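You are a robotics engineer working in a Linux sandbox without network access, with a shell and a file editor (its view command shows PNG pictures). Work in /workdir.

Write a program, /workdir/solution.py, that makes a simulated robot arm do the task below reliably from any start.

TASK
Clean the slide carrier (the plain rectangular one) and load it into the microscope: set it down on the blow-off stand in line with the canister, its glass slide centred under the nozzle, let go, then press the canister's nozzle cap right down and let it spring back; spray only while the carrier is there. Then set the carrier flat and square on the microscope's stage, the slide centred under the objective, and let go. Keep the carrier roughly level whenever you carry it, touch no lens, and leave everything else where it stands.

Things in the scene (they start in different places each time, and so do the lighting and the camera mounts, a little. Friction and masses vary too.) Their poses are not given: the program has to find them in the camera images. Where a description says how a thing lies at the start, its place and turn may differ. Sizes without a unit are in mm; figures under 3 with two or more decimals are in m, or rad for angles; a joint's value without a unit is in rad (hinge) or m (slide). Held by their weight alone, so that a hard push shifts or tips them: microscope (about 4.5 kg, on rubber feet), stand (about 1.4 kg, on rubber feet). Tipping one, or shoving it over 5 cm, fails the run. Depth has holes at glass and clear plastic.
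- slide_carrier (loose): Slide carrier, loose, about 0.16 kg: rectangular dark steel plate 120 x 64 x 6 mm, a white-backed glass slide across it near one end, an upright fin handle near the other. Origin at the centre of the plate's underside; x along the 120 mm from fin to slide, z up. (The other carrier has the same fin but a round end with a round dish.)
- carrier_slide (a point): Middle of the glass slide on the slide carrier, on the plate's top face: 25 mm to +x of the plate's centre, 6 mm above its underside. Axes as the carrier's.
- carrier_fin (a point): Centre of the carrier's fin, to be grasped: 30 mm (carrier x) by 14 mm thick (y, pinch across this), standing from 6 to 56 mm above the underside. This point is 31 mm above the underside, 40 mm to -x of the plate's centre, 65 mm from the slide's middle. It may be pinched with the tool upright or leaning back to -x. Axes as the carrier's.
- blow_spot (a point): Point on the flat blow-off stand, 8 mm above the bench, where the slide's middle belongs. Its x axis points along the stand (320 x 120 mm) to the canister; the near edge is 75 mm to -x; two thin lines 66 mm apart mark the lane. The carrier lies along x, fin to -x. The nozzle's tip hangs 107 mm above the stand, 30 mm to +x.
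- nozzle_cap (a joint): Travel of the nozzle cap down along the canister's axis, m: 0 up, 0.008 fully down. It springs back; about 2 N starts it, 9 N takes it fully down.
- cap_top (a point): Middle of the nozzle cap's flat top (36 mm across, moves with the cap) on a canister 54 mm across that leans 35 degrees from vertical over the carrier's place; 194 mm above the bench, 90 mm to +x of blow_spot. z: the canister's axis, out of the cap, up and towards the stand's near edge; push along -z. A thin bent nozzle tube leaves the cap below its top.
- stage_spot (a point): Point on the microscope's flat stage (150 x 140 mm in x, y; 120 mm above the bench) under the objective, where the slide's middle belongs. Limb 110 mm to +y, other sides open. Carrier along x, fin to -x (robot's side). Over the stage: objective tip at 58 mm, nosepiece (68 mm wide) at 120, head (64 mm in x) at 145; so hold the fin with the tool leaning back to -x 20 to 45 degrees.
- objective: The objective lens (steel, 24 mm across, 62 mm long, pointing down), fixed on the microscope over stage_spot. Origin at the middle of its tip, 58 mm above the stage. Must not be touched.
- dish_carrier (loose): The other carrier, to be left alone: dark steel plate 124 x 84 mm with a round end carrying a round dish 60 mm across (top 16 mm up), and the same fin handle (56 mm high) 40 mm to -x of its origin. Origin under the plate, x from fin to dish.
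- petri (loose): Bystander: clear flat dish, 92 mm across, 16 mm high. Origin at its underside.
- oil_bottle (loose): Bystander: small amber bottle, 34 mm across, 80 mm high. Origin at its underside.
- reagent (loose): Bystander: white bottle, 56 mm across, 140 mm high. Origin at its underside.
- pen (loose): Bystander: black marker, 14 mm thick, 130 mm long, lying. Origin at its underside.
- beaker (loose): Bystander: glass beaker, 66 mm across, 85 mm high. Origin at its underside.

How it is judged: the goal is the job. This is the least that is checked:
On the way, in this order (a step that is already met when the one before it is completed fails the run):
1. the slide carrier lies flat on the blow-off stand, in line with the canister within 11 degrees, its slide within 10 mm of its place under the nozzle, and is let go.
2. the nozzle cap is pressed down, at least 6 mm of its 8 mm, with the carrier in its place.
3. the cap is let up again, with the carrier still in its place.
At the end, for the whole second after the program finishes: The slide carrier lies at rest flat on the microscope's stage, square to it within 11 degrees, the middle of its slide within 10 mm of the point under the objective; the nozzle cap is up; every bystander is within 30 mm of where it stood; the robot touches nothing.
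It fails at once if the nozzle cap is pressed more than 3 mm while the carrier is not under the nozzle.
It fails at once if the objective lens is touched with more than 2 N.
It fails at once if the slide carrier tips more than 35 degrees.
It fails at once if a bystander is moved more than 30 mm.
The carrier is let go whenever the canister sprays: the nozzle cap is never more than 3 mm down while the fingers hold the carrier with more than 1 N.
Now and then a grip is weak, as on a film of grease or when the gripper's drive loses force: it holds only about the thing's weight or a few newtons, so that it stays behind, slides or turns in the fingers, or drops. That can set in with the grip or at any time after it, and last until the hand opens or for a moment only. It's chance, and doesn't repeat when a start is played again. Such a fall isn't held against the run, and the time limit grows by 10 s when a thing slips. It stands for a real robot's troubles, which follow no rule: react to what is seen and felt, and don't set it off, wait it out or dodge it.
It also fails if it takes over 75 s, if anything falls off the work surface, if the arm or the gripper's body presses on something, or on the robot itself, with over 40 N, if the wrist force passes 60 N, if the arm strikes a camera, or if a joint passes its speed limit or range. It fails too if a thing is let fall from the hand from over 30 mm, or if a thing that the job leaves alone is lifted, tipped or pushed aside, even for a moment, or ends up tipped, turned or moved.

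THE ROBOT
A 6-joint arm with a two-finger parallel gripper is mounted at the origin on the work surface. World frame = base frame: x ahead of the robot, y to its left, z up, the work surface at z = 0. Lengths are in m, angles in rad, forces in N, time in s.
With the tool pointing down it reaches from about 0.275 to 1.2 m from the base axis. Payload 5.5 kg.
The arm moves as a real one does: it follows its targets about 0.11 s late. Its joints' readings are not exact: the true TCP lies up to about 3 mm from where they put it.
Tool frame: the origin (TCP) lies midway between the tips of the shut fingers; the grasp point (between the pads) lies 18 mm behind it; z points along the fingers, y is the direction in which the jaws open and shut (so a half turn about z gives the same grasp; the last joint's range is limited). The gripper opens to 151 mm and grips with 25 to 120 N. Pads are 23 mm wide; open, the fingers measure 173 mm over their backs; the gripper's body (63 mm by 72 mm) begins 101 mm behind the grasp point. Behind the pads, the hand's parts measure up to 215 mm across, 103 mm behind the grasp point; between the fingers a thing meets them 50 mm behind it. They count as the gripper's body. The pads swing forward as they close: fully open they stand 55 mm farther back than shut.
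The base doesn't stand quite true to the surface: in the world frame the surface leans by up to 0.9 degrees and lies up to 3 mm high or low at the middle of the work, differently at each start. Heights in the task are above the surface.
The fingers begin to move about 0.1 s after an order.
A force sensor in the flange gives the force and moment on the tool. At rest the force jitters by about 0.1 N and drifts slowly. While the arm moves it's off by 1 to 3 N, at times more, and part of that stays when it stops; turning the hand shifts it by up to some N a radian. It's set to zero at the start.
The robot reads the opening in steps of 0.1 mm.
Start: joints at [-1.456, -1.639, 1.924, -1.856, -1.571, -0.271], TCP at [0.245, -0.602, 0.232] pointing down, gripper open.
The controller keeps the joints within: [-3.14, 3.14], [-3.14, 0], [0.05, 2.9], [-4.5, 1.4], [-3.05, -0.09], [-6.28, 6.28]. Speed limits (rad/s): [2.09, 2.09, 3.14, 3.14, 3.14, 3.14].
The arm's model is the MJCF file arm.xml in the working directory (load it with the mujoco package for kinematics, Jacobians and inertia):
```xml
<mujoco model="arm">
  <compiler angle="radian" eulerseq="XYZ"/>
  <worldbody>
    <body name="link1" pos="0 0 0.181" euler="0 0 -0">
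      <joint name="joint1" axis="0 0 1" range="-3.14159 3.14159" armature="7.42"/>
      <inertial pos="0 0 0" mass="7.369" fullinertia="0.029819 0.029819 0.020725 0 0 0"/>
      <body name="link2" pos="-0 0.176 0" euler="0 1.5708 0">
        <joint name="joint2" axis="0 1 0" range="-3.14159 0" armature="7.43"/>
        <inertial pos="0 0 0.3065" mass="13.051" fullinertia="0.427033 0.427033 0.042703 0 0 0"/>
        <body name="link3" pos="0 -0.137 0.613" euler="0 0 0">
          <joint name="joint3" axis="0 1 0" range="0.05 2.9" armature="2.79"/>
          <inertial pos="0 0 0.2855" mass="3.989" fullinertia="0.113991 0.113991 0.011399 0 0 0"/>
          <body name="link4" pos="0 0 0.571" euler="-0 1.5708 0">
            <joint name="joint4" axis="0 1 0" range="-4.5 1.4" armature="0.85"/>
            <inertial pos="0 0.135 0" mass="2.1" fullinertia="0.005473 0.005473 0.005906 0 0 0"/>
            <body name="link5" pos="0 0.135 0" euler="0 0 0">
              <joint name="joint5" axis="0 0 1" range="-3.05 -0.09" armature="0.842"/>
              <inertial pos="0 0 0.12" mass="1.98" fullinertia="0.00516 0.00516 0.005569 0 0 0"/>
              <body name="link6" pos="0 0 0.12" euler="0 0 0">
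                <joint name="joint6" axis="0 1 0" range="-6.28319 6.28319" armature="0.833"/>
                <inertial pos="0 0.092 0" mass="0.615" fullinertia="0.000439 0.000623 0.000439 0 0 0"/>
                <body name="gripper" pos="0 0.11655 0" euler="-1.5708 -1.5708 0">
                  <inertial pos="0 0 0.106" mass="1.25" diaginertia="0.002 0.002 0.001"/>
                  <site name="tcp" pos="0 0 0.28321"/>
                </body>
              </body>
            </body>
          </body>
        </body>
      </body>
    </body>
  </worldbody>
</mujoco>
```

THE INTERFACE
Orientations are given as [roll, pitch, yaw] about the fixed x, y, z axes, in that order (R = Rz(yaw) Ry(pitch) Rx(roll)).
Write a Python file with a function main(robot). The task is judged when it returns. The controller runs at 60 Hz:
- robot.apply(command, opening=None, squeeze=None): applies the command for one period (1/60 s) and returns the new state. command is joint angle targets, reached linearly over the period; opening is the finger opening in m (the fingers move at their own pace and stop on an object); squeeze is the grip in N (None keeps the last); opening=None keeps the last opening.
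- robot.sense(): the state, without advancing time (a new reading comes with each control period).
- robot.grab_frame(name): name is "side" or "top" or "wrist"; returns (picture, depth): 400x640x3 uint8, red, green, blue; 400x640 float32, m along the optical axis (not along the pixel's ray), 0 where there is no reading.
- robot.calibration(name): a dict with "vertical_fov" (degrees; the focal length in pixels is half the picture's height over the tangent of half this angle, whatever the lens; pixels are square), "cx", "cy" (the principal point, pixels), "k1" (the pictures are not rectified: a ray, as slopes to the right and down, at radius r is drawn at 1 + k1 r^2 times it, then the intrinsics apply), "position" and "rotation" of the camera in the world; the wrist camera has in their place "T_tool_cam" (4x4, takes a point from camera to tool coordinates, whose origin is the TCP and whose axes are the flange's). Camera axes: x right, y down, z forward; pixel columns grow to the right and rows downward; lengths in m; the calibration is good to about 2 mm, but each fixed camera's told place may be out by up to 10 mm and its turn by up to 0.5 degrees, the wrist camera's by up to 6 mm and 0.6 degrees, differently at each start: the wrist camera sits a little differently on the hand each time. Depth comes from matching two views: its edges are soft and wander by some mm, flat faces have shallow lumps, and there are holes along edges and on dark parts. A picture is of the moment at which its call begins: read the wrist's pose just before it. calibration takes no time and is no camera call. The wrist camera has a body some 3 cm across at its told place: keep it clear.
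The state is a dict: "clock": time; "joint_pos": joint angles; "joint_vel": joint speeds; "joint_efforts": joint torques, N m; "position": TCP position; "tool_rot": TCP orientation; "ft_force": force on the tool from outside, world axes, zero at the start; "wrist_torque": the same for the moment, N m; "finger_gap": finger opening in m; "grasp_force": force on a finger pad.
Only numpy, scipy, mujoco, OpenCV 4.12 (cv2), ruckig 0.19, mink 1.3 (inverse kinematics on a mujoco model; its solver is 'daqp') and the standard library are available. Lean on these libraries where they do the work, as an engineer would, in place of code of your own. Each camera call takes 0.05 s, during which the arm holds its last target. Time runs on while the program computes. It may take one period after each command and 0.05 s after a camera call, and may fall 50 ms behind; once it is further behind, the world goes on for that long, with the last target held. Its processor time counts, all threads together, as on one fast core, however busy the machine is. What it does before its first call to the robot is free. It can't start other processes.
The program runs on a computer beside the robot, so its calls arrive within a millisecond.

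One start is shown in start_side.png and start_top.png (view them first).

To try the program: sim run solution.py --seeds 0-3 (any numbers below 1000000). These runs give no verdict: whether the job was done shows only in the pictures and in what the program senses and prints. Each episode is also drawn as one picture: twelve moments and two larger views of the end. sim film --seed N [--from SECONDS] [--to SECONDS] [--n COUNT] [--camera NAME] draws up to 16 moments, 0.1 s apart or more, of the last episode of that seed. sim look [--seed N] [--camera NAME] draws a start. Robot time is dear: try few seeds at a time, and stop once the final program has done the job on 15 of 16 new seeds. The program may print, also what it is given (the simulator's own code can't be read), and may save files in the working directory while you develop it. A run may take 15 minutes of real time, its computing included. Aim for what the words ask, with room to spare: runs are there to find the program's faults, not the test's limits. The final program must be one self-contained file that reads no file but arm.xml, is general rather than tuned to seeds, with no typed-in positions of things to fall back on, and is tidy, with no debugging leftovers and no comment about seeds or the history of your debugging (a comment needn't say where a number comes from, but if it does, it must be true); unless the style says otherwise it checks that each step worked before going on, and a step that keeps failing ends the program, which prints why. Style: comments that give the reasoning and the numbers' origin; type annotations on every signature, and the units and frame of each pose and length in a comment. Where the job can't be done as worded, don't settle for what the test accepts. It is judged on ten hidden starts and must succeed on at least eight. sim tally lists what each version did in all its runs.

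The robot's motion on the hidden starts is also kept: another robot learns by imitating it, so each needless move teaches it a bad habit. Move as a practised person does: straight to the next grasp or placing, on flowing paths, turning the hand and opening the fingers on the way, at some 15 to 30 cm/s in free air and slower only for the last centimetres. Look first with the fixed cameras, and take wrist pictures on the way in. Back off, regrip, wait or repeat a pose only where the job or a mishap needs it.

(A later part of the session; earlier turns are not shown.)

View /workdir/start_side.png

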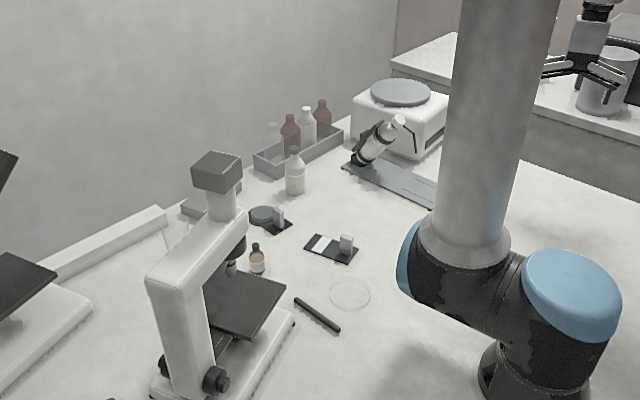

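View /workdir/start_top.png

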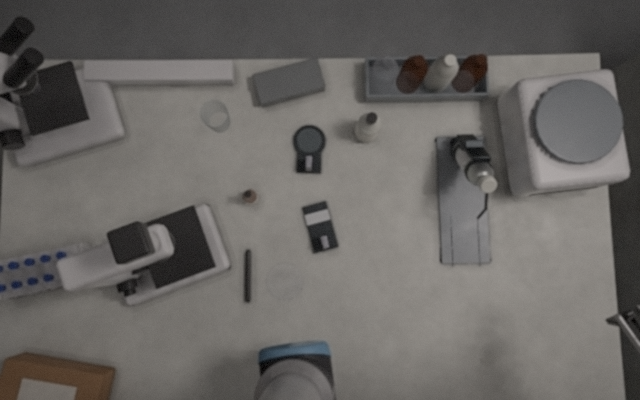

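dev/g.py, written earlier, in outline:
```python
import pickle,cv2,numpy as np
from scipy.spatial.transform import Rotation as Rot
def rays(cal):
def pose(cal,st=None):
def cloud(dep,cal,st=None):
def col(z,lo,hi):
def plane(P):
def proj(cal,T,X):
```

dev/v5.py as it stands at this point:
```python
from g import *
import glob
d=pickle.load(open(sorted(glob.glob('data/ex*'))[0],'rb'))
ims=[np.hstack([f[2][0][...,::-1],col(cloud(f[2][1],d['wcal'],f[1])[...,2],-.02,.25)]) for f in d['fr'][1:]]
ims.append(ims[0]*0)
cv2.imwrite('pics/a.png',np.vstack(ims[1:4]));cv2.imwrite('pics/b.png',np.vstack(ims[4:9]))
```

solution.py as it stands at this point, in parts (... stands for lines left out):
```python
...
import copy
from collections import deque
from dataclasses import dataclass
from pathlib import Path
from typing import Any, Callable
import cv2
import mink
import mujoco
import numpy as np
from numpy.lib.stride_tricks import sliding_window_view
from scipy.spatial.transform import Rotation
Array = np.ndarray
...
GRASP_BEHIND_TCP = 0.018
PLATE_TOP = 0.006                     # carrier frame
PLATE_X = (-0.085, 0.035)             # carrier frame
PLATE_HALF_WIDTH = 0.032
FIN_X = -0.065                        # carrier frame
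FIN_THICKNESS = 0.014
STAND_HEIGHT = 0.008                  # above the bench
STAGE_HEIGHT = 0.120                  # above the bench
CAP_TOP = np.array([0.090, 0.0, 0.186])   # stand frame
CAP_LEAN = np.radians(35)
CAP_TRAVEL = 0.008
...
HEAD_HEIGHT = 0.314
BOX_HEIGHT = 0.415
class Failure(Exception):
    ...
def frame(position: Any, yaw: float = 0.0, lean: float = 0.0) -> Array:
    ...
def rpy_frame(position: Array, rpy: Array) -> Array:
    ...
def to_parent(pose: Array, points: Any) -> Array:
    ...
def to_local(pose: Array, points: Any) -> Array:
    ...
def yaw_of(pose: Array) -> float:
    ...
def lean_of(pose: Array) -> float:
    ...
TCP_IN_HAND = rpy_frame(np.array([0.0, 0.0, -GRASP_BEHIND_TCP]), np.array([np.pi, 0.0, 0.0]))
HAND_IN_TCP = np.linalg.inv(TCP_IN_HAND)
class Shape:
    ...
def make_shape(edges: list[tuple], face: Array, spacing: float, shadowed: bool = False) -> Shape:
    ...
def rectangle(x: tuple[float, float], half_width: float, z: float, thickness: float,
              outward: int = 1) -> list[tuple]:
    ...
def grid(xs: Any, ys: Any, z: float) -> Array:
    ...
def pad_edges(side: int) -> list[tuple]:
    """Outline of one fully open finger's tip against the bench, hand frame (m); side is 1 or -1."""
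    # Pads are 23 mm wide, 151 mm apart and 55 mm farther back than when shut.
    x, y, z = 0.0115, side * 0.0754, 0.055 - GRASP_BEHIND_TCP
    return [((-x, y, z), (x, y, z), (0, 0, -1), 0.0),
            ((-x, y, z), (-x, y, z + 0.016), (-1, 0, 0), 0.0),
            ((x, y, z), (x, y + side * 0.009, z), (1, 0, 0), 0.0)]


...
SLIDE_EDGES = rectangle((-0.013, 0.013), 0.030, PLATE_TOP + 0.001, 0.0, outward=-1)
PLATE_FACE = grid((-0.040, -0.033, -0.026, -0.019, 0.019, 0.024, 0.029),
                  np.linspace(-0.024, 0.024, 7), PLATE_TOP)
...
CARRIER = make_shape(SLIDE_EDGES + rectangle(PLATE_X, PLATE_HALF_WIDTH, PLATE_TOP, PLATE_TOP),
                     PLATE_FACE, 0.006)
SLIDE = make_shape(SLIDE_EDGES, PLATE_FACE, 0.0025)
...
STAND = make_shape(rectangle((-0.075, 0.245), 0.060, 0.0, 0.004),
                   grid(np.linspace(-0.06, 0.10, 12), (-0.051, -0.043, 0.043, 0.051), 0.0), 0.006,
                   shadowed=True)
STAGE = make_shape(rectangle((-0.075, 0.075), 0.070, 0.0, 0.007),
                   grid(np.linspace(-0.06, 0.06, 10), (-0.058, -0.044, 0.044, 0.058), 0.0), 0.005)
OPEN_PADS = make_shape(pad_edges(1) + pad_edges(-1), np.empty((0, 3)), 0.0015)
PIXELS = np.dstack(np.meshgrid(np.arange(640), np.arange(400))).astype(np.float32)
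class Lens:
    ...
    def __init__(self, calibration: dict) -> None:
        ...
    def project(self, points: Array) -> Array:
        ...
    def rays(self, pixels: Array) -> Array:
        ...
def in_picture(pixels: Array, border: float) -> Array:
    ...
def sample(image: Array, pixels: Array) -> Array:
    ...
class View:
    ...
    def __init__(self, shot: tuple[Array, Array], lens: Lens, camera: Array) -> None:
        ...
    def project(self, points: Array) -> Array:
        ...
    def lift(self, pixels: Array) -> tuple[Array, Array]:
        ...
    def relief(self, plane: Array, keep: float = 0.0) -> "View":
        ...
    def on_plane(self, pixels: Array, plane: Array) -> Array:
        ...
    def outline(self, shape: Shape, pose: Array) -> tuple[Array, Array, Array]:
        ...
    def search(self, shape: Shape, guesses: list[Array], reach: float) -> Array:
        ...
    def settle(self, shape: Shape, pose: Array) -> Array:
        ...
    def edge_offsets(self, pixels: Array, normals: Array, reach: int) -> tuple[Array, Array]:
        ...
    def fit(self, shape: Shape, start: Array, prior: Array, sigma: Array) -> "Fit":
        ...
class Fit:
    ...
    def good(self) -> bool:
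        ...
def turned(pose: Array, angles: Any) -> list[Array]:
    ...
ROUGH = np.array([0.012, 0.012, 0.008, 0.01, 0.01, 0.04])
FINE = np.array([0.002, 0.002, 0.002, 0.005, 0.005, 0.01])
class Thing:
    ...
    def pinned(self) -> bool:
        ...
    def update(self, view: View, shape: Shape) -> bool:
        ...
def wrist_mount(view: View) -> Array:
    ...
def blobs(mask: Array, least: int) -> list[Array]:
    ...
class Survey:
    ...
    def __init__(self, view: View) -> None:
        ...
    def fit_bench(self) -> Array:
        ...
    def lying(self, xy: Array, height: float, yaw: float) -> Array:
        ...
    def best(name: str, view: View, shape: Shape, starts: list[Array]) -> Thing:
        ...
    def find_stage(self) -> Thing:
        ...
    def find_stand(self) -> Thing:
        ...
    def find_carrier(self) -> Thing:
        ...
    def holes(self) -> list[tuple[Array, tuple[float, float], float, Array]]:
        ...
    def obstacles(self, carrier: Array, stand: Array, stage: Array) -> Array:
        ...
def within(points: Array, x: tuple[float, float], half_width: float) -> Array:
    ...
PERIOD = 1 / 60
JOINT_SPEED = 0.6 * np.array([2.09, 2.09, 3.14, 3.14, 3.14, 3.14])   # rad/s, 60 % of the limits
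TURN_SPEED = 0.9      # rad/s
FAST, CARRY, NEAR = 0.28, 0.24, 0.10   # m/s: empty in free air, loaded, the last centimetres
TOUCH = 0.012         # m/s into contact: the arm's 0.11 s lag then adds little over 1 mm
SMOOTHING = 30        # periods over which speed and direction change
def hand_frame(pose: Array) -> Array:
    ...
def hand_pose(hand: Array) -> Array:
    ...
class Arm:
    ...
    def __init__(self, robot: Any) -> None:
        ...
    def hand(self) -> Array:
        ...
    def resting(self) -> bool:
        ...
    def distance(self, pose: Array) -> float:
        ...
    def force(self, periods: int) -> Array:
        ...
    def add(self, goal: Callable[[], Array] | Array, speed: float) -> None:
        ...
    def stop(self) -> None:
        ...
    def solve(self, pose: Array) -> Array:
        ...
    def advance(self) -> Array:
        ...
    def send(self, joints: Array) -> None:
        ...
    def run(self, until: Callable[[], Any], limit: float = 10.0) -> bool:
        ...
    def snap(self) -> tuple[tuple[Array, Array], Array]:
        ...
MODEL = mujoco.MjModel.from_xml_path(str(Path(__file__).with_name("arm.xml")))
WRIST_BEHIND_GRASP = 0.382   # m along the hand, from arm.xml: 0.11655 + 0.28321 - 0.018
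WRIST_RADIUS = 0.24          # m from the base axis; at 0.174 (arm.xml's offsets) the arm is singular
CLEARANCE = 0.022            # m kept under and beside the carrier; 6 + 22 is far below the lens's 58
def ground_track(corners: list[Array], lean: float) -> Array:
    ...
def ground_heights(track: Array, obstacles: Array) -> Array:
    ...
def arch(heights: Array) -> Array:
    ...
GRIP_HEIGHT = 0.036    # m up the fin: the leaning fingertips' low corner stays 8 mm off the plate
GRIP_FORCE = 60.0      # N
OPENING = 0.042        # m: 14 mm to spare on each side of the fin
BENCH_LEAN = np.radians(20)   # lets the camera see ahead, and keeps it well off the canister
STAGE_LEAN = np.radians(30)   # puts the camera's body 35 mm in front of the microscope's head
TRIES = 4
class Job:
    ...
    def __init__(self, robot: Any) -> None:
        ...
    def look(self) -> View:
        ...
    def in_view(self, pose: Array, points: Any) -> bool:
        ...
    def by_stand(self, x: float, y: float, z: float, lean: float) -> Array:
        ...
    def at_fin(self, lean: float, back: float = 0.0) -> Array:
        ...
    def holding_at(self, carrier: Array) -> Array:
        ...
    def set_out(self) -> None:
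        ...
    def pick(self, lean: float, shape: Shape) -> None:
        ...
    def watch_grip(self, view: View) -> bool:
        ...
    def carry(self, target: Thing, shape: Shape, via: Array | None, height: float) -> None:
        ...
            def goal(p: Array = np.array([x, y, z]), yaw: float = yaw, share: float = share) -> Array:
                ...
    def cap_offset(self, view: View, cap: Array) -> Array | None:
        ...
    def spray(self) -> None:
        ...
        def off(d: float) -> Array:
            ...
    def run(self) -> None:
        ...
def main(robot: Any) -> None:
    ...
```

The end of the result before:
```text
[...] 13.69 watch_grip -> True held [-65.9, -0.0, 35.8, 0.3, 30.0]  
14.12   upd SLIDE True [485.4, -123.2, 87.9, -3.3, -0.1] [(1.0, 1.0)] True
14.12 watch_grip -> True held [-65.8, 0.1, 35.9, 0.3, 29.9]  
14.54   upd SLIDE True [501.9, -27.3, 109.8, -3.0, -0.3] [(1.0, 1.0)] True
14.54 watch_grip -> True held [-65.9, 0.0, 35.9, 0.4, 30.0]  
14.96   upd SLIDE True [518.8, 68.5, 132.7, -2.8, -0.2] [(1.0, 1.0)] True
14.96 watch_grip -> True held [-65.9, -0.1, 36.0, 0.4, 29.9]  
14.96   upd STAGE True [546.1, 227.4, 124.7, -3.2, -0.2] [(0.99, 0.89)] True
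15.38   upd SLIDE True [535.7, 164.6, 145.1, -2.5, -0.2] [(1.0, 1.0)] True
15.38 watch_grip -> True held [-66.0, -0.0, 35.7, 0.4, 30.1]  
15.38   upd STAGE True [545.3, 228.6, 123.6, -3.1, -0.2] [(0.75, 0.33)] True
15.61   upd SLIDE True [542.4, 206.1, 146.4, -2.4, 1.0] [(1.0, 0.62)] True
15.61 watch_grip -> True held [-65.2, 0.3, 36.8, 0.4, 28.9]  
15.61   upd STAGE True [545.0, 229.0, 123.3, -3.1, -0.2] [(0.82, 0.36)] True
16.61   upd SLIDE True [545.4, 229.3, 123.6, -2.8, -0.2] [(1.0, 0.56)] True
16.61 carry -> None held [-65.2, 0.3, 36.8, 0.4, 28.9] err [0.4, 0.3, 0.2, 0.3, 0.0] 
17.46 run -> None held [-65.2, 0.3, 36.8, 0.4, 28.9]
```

```bash
cd /workdir; cat > dev/pl.py <<'E'
from g import *
import sys
d=pickle.load(open(f'data/r_{sys.argv[1]}.pkl','rb')); L=d['log']
a,b=(float(sys.argv[2]),float(sys.argv[3])) if len(sys.argv)>2 else (0,99)
L=[l for l in L if a<=l[2]['clock']<=b]
t=np.array([l[2]['clock'] for l in L]); G=lambda k:np.array([l[2][k] for l in L])
sp=np.r_[0,np.linalg.norm(np.diff(G('position'),axis=0),axis=1)/np.diff(t)]
plot([('speed',t,sp),('z',t,G('position')[:,2]),('qd',t,G('joint_vel')),('F',t,G('ft_force')),('M',t,G('wrist_torque')),('gap',t,G('finger_gap')),('grip',t,G('grasp_force'))],'pics/a.png',h=190)
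F=[f for f in d['fr'] if f[0]=='wrist' and a<=f[1]['clock']<=b]; ims=[]
for f in F:
    im=f[2][0][:300,120:520,::-1].copy(); cv2.putText(im,f"{f[1]['clock']:.2f}",(5,18),0,.6,(0,255,255),2); ims.append(im)
while len(ims)%5: ims.append(ims[0]*0)
cv2.imwrite('pics/b.png',np.vstack([np.hstack(ims[i:i+5]) for i in range(0,len(ims),5)]))
E
python dev/pl.py 0.4406_0.0401; python - <<'E'
import pickle,numpy as np
np.set_printoptions(suppress=True,linewidth=200)
for k,a,b in [('0.4406_0.0401',8.9,10.5),('0.4338_0.0163',7.9,9.4)]:
    d=pickle.load(open(f'data/r_{k}.pkl','rb')); S=d['J']['stand']; n=S[:3,:3]@[-np.sin(.611),0,np.cos(.611)]; c=S[:3,:3]@[.09,0,.186]+S[:3,3]
    print(np.array([[s['clock'],(s['position']-c)@n*1e3,s['ft_force']@n] for _,_,s in d['log'] if a<s['clock']<b])[::2].round(2).T)
E
```

View /workdir/pics/a.png

View /workdir/pics/film_16_0.png

```text
[[ 8.91  8.94  8.98  9.01  9.04  9.07  9.11  9.14  9.18  9.21  9.24  9.28  9.31  9.34  9.38  9.41  9.44  9.48  9.51  9.54  9.57  9.61  9.64  9.68  9.71  9.74  9.78  9.81  9.84  9.88  9.91  9.94
   9.98 10.01 10.04 10.07 10.11 10.14 10.18 10.21 10.24 10.28 10.31 10.34 10.38 10.41 10.44 10.48]
 [42.49 40.17 37.56 34.74 31.78 28.72 25.58 22.41 19.26 16.2  13.3  10.64  8.29  6.29  4.63  3.31  2.31  1.6   0.98  0.47  0.02 -0.4  -0.8  -1.2  -1.59 -1.98 -2.37 -2.76 -3.15 -3.54 -3.93 -4.32
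  -4.71 -5.04 -5.19 -5.05 -4.89 -4.72 -4.51 -4.19 -3.67 -2.88 -1.74 -0.23  1.66  3.91  6.45  9.28]
 [ 1.42  1.67  1.28  1.45  1.05  1.04  0.63  0.56  0.85  0.46  0.38  0.97 -0.07 -0.58 -0.27  1.24  3.5   3.38  3.51  4.12  5.15  5.71  5.89  6.77  6.56  7.24  7.59  7.97  8.44  8.74  9.4   9.56
  10.32 19.53 17.35 11.99 10.09  9.45  8.88  8.34  8.03  6.72  5.57  4.1   2.4  -0.   -0.37 -0.59]]
[[ 7.92  7.95  7.98  8.02  8.05  8.08  8.12  8.15  8.18  8.22  8.25  8.28  8.32  8.35  8.38  8.42  8.45  8.48  8.52  8.55  8.58  8.62  8.65  8.68  8.72  8.75  8.78  8.82  8.85  8.88  8.92  8.95
   8.98  9.02  9.05  9.08  9.12  9.15  9.18  9.22  9.25  9.28  9.32  9.35  9.38]
 [23.95 20.7  17.53 14.52 11.74  9.26  7.11  5.32  3.86  2.73  1.85  1.18  0.64  0.17 -0.25 -0.66 -1.06 -1.45 -1.85 -2.24 -2.63 -3.03 -3.42 -3.81 -4.21 -4.6  -5.   -5.39 -5.78 -6.18 -6.57 -6.92
  -7.09 -6.93 -6.78 -6.6  -6.38 -6.06 -5.54 -4.74 -3.6  -2.09 -0.19  2.06  4.58]
 [ 3.81  3.12  3.66  3.27  3.18  3.26  3.19  2.94  2.6   2.22  3.21  5.64  5.72  6.24  6.93  7.15  6.87  7.59  8.54  8.78  8.74  9.19  9.56  9.86 10.21 10.55 10.74 11.54 11.77 12.38 12.73 19.88
  17.86 12.86 11.82 11.51 11.49 11.11 10.21  9.68  8.09  6.67  5.04  2.73  2.26]]
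```

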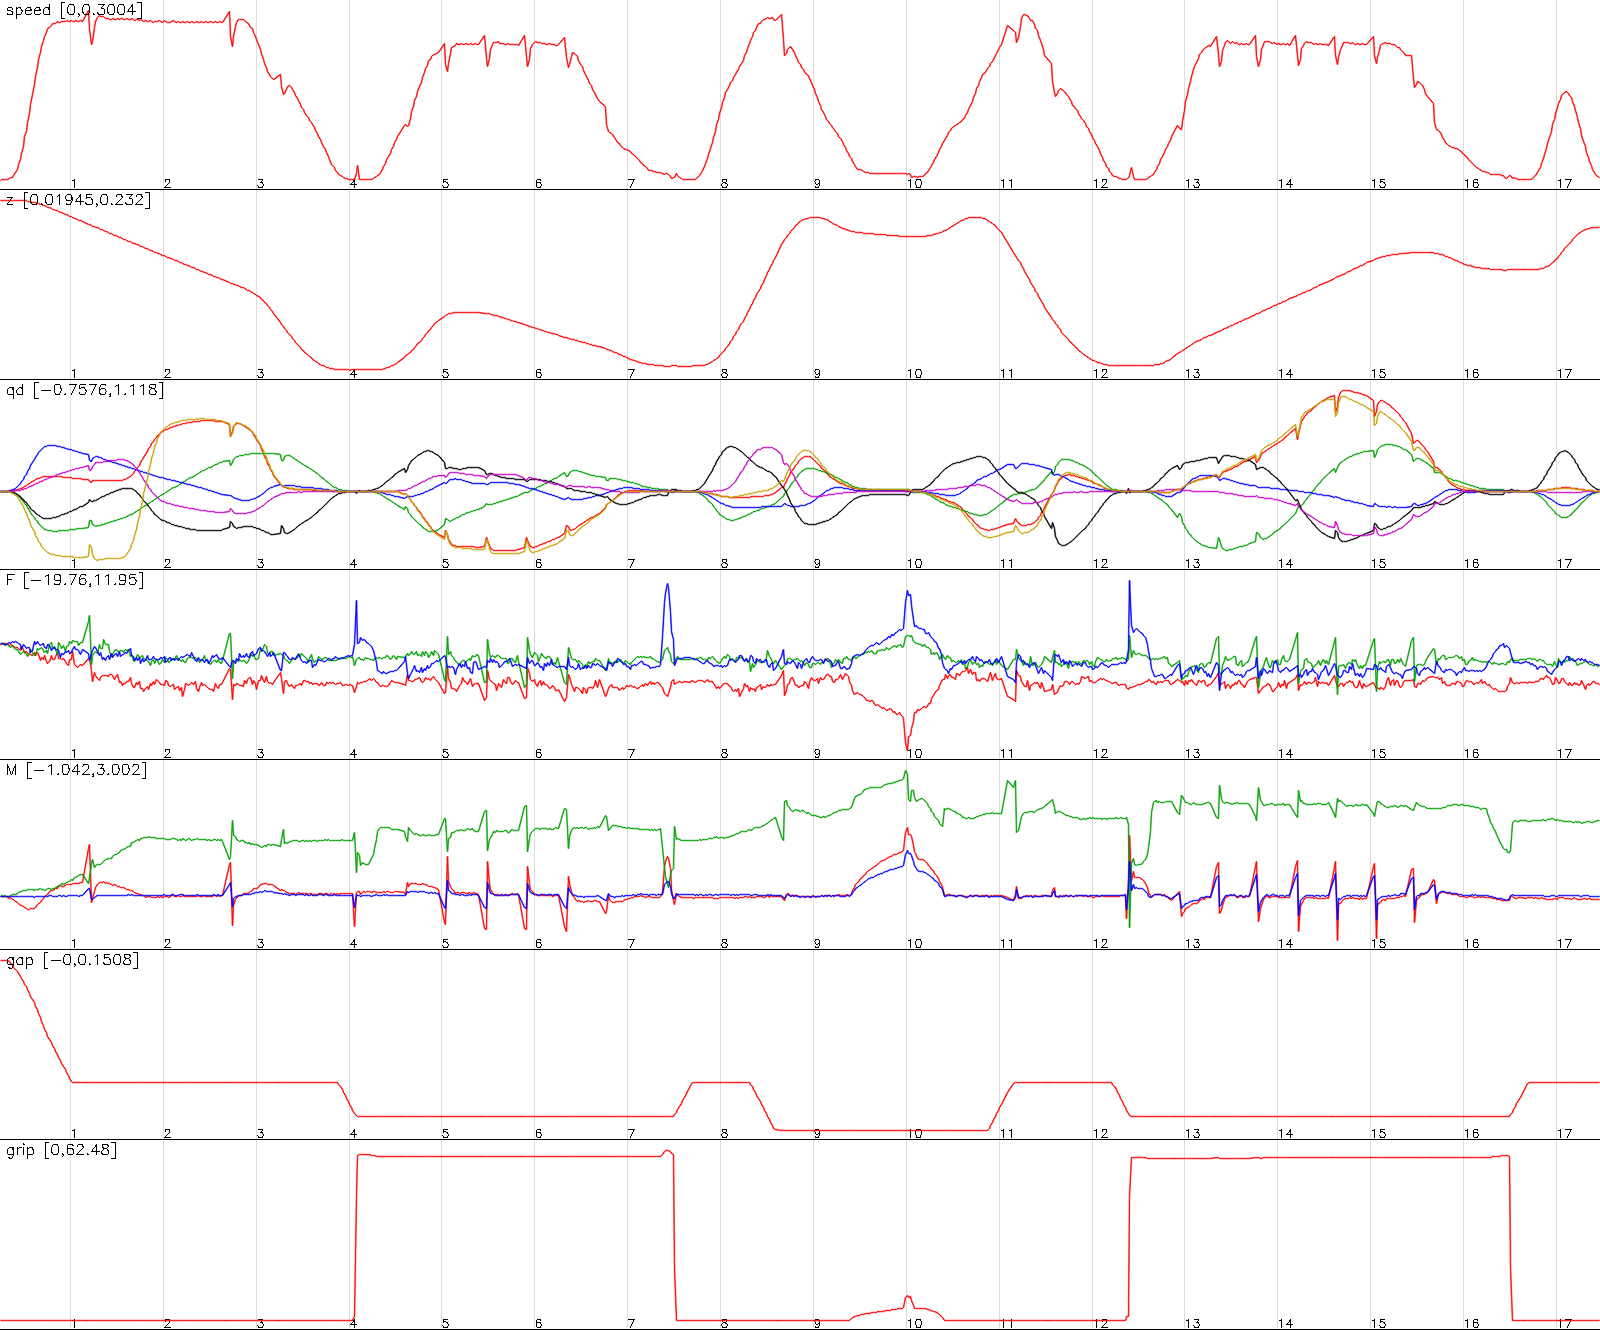

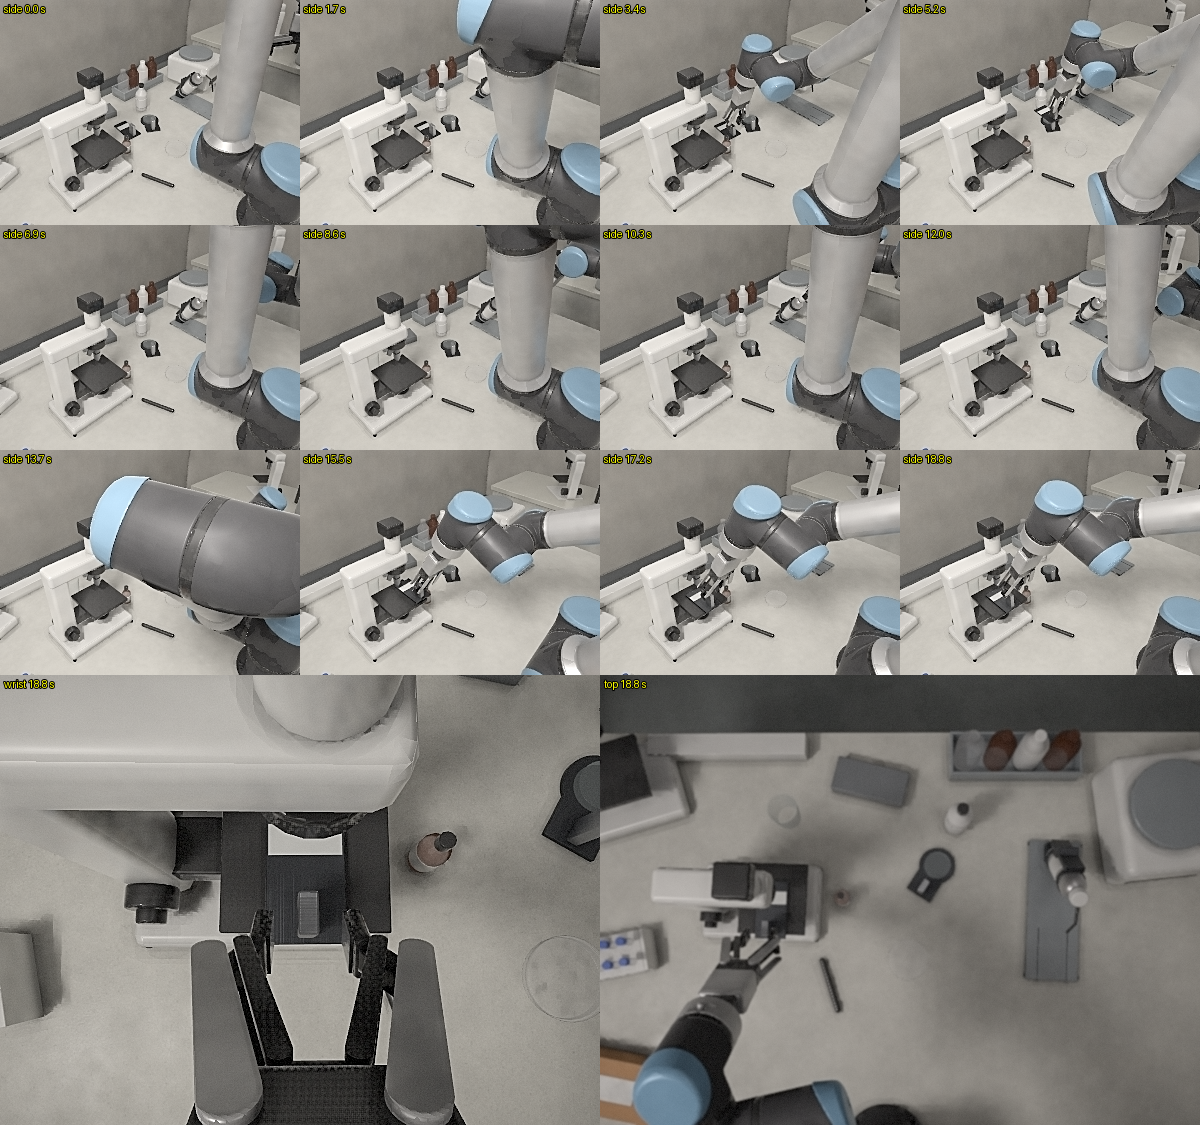

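```bash
cd /workdir; sed -i 's|0.055 - GRASP_BEHIND_TCP|0.0575 - GRASP_BEHIND_TCP|' dev/a_perc.py; cat dev/a_perc.py dev/b_job.py > solution.py; mkdir -p data/old; mv data/r_* data/old; sim run dev/wrap.py --seeds 2-7 | grep -v drawn; for f in data/r_*.txt; do echo $f; grep -E "raised|False|carry|spray|cap_off|pick" $f | cut -c1-130; grep watch $f | awk '{printf "%s ",$10}'; echo; done
```

```text
seed 2: ran (17.46 s, 0.07 s of it while the program computed)
  peaks (forces smoothed over 0.04 s; joint_speed as a share of its limit): {'wrist_N': 17.25, 'joint_speed': 0.49}
  printed:
    key 0.4293_0.0159 end 16.2
seed 3: stopped at 11.88 s: the arm or the gripper's body pressed on something with over 40 N (11.88 s, 0.07 s of it while the program computed)
  peaks (forces smoothed over 0.04 s; joint_speed as a share of its limit): {'wrist_N': 46.58, 'joint_speed': 0.58}
seed 4: ran (19.39 s, 0.19 s of it while the program computed)
  peaks (forces smoothed over 0.04 s; joint_speed as a share of its limit): {'wrist_N': 13.84, 'joint_speed': 0.58}
  printed:
    key 0.4311_0.0277 end 18.0
seed 5: ran (18.63 s, 0.13 s of it while the program computed)
  peaks (forces smoothed over 0.04 s; joint_speed as a share of its limit): {'wrist_N': 13.43, 'joint_speed': 0.5}
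  printed:
    key 0.4302_0.0233 end 17.3
seed 6: ran (18.05 s, 0.08 s of it while the program computed)
  peaks (forces smoothed over 0.04 s; joint_speed as a share of its limit): {'wrist_N': 13.52, 'joint_speed': 0.52}
  printed:
    key 0.4690_0.0352 end 16.8
seed 7: ran (17.29 s, 0.07 s of it while the program computed)
  peaks (forces smoothed over 0.04 s; joint_speed as a share of its limit): {'wrist_N': 15.39, 'joint_speed': 0.61}
  printed:
    key 0.4047_0.0445 end 16.0
6 run
data/r_0.4047_0.0445.txt
 4.09 pick -> None held [-64.5, 0.0, 36.5, 0.0, 20.1]  
 6.74 carry -> None held [-65.7, -0.0, 36.0, -0.3, 20.3] err [-0.3, -0.6, 0.1, 0.2, 0.1] 
 7.74 cap_offset -> [-1.1  1.4  0.2] held [-65.7, -0.0, 36.0, -0.3, 20.3]  
10.44 cap_offset -> [ 0.6  0.1 -0.3] held [-65.7, -0.0, 36.0, -0.3, 20.3]  
10.44 spray -> None held [-65.7, -0.0, 36.0, -0.3, 20.3]  0.007754782315215937
11.84 pick -> None held [-64.8, -0.2, 36.4, 0.0, 30.0]  
15.14 carry -> None held [-66.4, -0.0, 36.1, 0.2, 29.9] err [0.1, 0.0, -0.2, 0.2, 0.1] 
20.1] 20.4] 20.4] 20.3] 30.1] 30.3] 30.0] 29.9] 30.0] 29.9] 
data/r_0.4293_0.0159.txt
 1.39   upd STAND True [460.2, -333.1, 4.8, -19.4, -0.1] [(0.74, 0.38)] False
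 3.66 pick -> None held [-64.5, 0.0, 36.4, 0.0, 20.1]  
 6.42 carry -> None held [-65.2, 0.1, 36.1, -0.2, 20.5] err [-0.1, -0.7, -0.3, 0.1, 0.0] 
 7.41 cap_offset -> [-1.3  0.7 -0.3] held [-65.2, 0.1, 36.1, -0.2, 20.5]  
10.22 cap_offset -> [ 0.4  0.3 -0.7] held [-65.2, 0.1, 36.1, -0.2, 20.5]  
10.22 spray -> None held [-65.2, 0.1, 36.1, -0.2, 20.5]  0.008740536540196842
11.61 pick -> None held [-64.7, -0.2, 36.3, 0.0, 30.0]  
15.31 carry -> None held [-66.0, 0.3, 49.3, -0.2, 30.2] err [-0.1, 0.2, 0.2, -0.3, 0.1] 
20.3] 20.2] 20.1] 20.1] 20.5] 29.9] 30.6] 30.3] 30.0] 30.2] 30.4] 30.2] 
data/r_0.4302_0.0233.txt
 4.40 pick -> None held [-64.5, 0.2, 36.4, -0.0, 20.1]  
 7.40 carry -> None held [-64.9, -0.3, 37.0, -0.1, 19.8] err [-0.4, -0.5, -0.2, 0.3, -0.1] 
 8.38 cap_offset -> [-1.5  0.9 -1. ] held [-64.9, -0.3, 37.0, -0.1, 19.8]  
11.40 cap_offset -> [ 0.9  0.7 -0.4] held [-64.9, -0.3, 37.0, -0.1, 19.8]  
11.40 spray -> None held [-64.9, -0.3, 37.0, -0.1, 19.8]  0.011022024323570107
12.78 pick -> None held [-64.7, -0.1, 36.4, 0.0, 30.0]  
16.43 carry -> None held [-66.1, 0.2, 36.5, -0.1, 30.1] err [-0.1, -0.3, -0.2, -0.2, 0.0] 
20.1] 19.9] 19.8] 19.6] 19.8] 30.4] 30.0] 29.9] 30.3] 30.2] 29.9] 30.1] 
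data/r_0.4311_0.0277.txt
 4.19 pick -> None held [-64.6, -0.1, 36.4, 0.0, 20.1]  
 7.58 carry -> None held [-65.6, 0.1, 36.5, 0.0, 20.0] err [-0.2, -0.0, -0.1, -0.0, 0.0] 
 8.56 cap_offset -> [-1.5  0.4 -0.1] held [-65.6, 0.1, 36.5, 0.0, 20.0]  
11.43 cap_offset -> [ 0.5  0.8 -0.3] held [-65.6, 0.1, 36.5, 0.0, 20.0]  
11.43 spray -> None held [-65.6, 0.1, 36.5, 0.0, 20.0]  0.009385033096059639
12.81 pick -> None held [-64.8, -0.2, 36.3, 0.0, 30.0]  
17.18 carry -> None held [-66.0, 0.1, 36.6, 0.0, 30.1] err [0.4, 0.3, -0.3, -0.0, -0.0] 
19.8] 19.8] 20.0] 19.8] 19.9] 20.0] 30.1] 30.3] 30.5] 30.4] 30.0] 30.5] 30.3] 30.2] 30.1] 
data/r_0.4690_0.0352.txt
 4.08 pick -> None held [-64.7, -0.3, 36.4, 0.0, 20.0]  
 6.77 carry -> None held [-66.0, -0.1, 36.4, -0.0, 20.1] err [0.1, -0.4, -0.3, 0.2, 0.0] 
 7.75 cap_offset -> [-2.7  0.7  0.8] held [-66.0, -0.1, 36.4, -0.0, 20.1]  
10.73 cap_offset -> [ 0.3  0.5 -0.5] held [-66.0, -0.1, 36.4, -0.0, 20.1]  
10.73 spray -> None held [-66.0, -0.1, 36.4, -0.0, 20.1]  0.010623819093046575
12.12 pick -> None held [-64.8, -0.2, 36.3, -0.0, 30.0]  
15.90 carry -> None held [-66.5, 0.4, 36.3, -0.2, 30.6] err [-0.5, 0.1, -0.8, -0.2, 0.0] 
20.6] 20.0] 20.5] 20.1] 30.1] 30.2] 30.2] 30.0] 30.0] 30.3] 30.6]
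```

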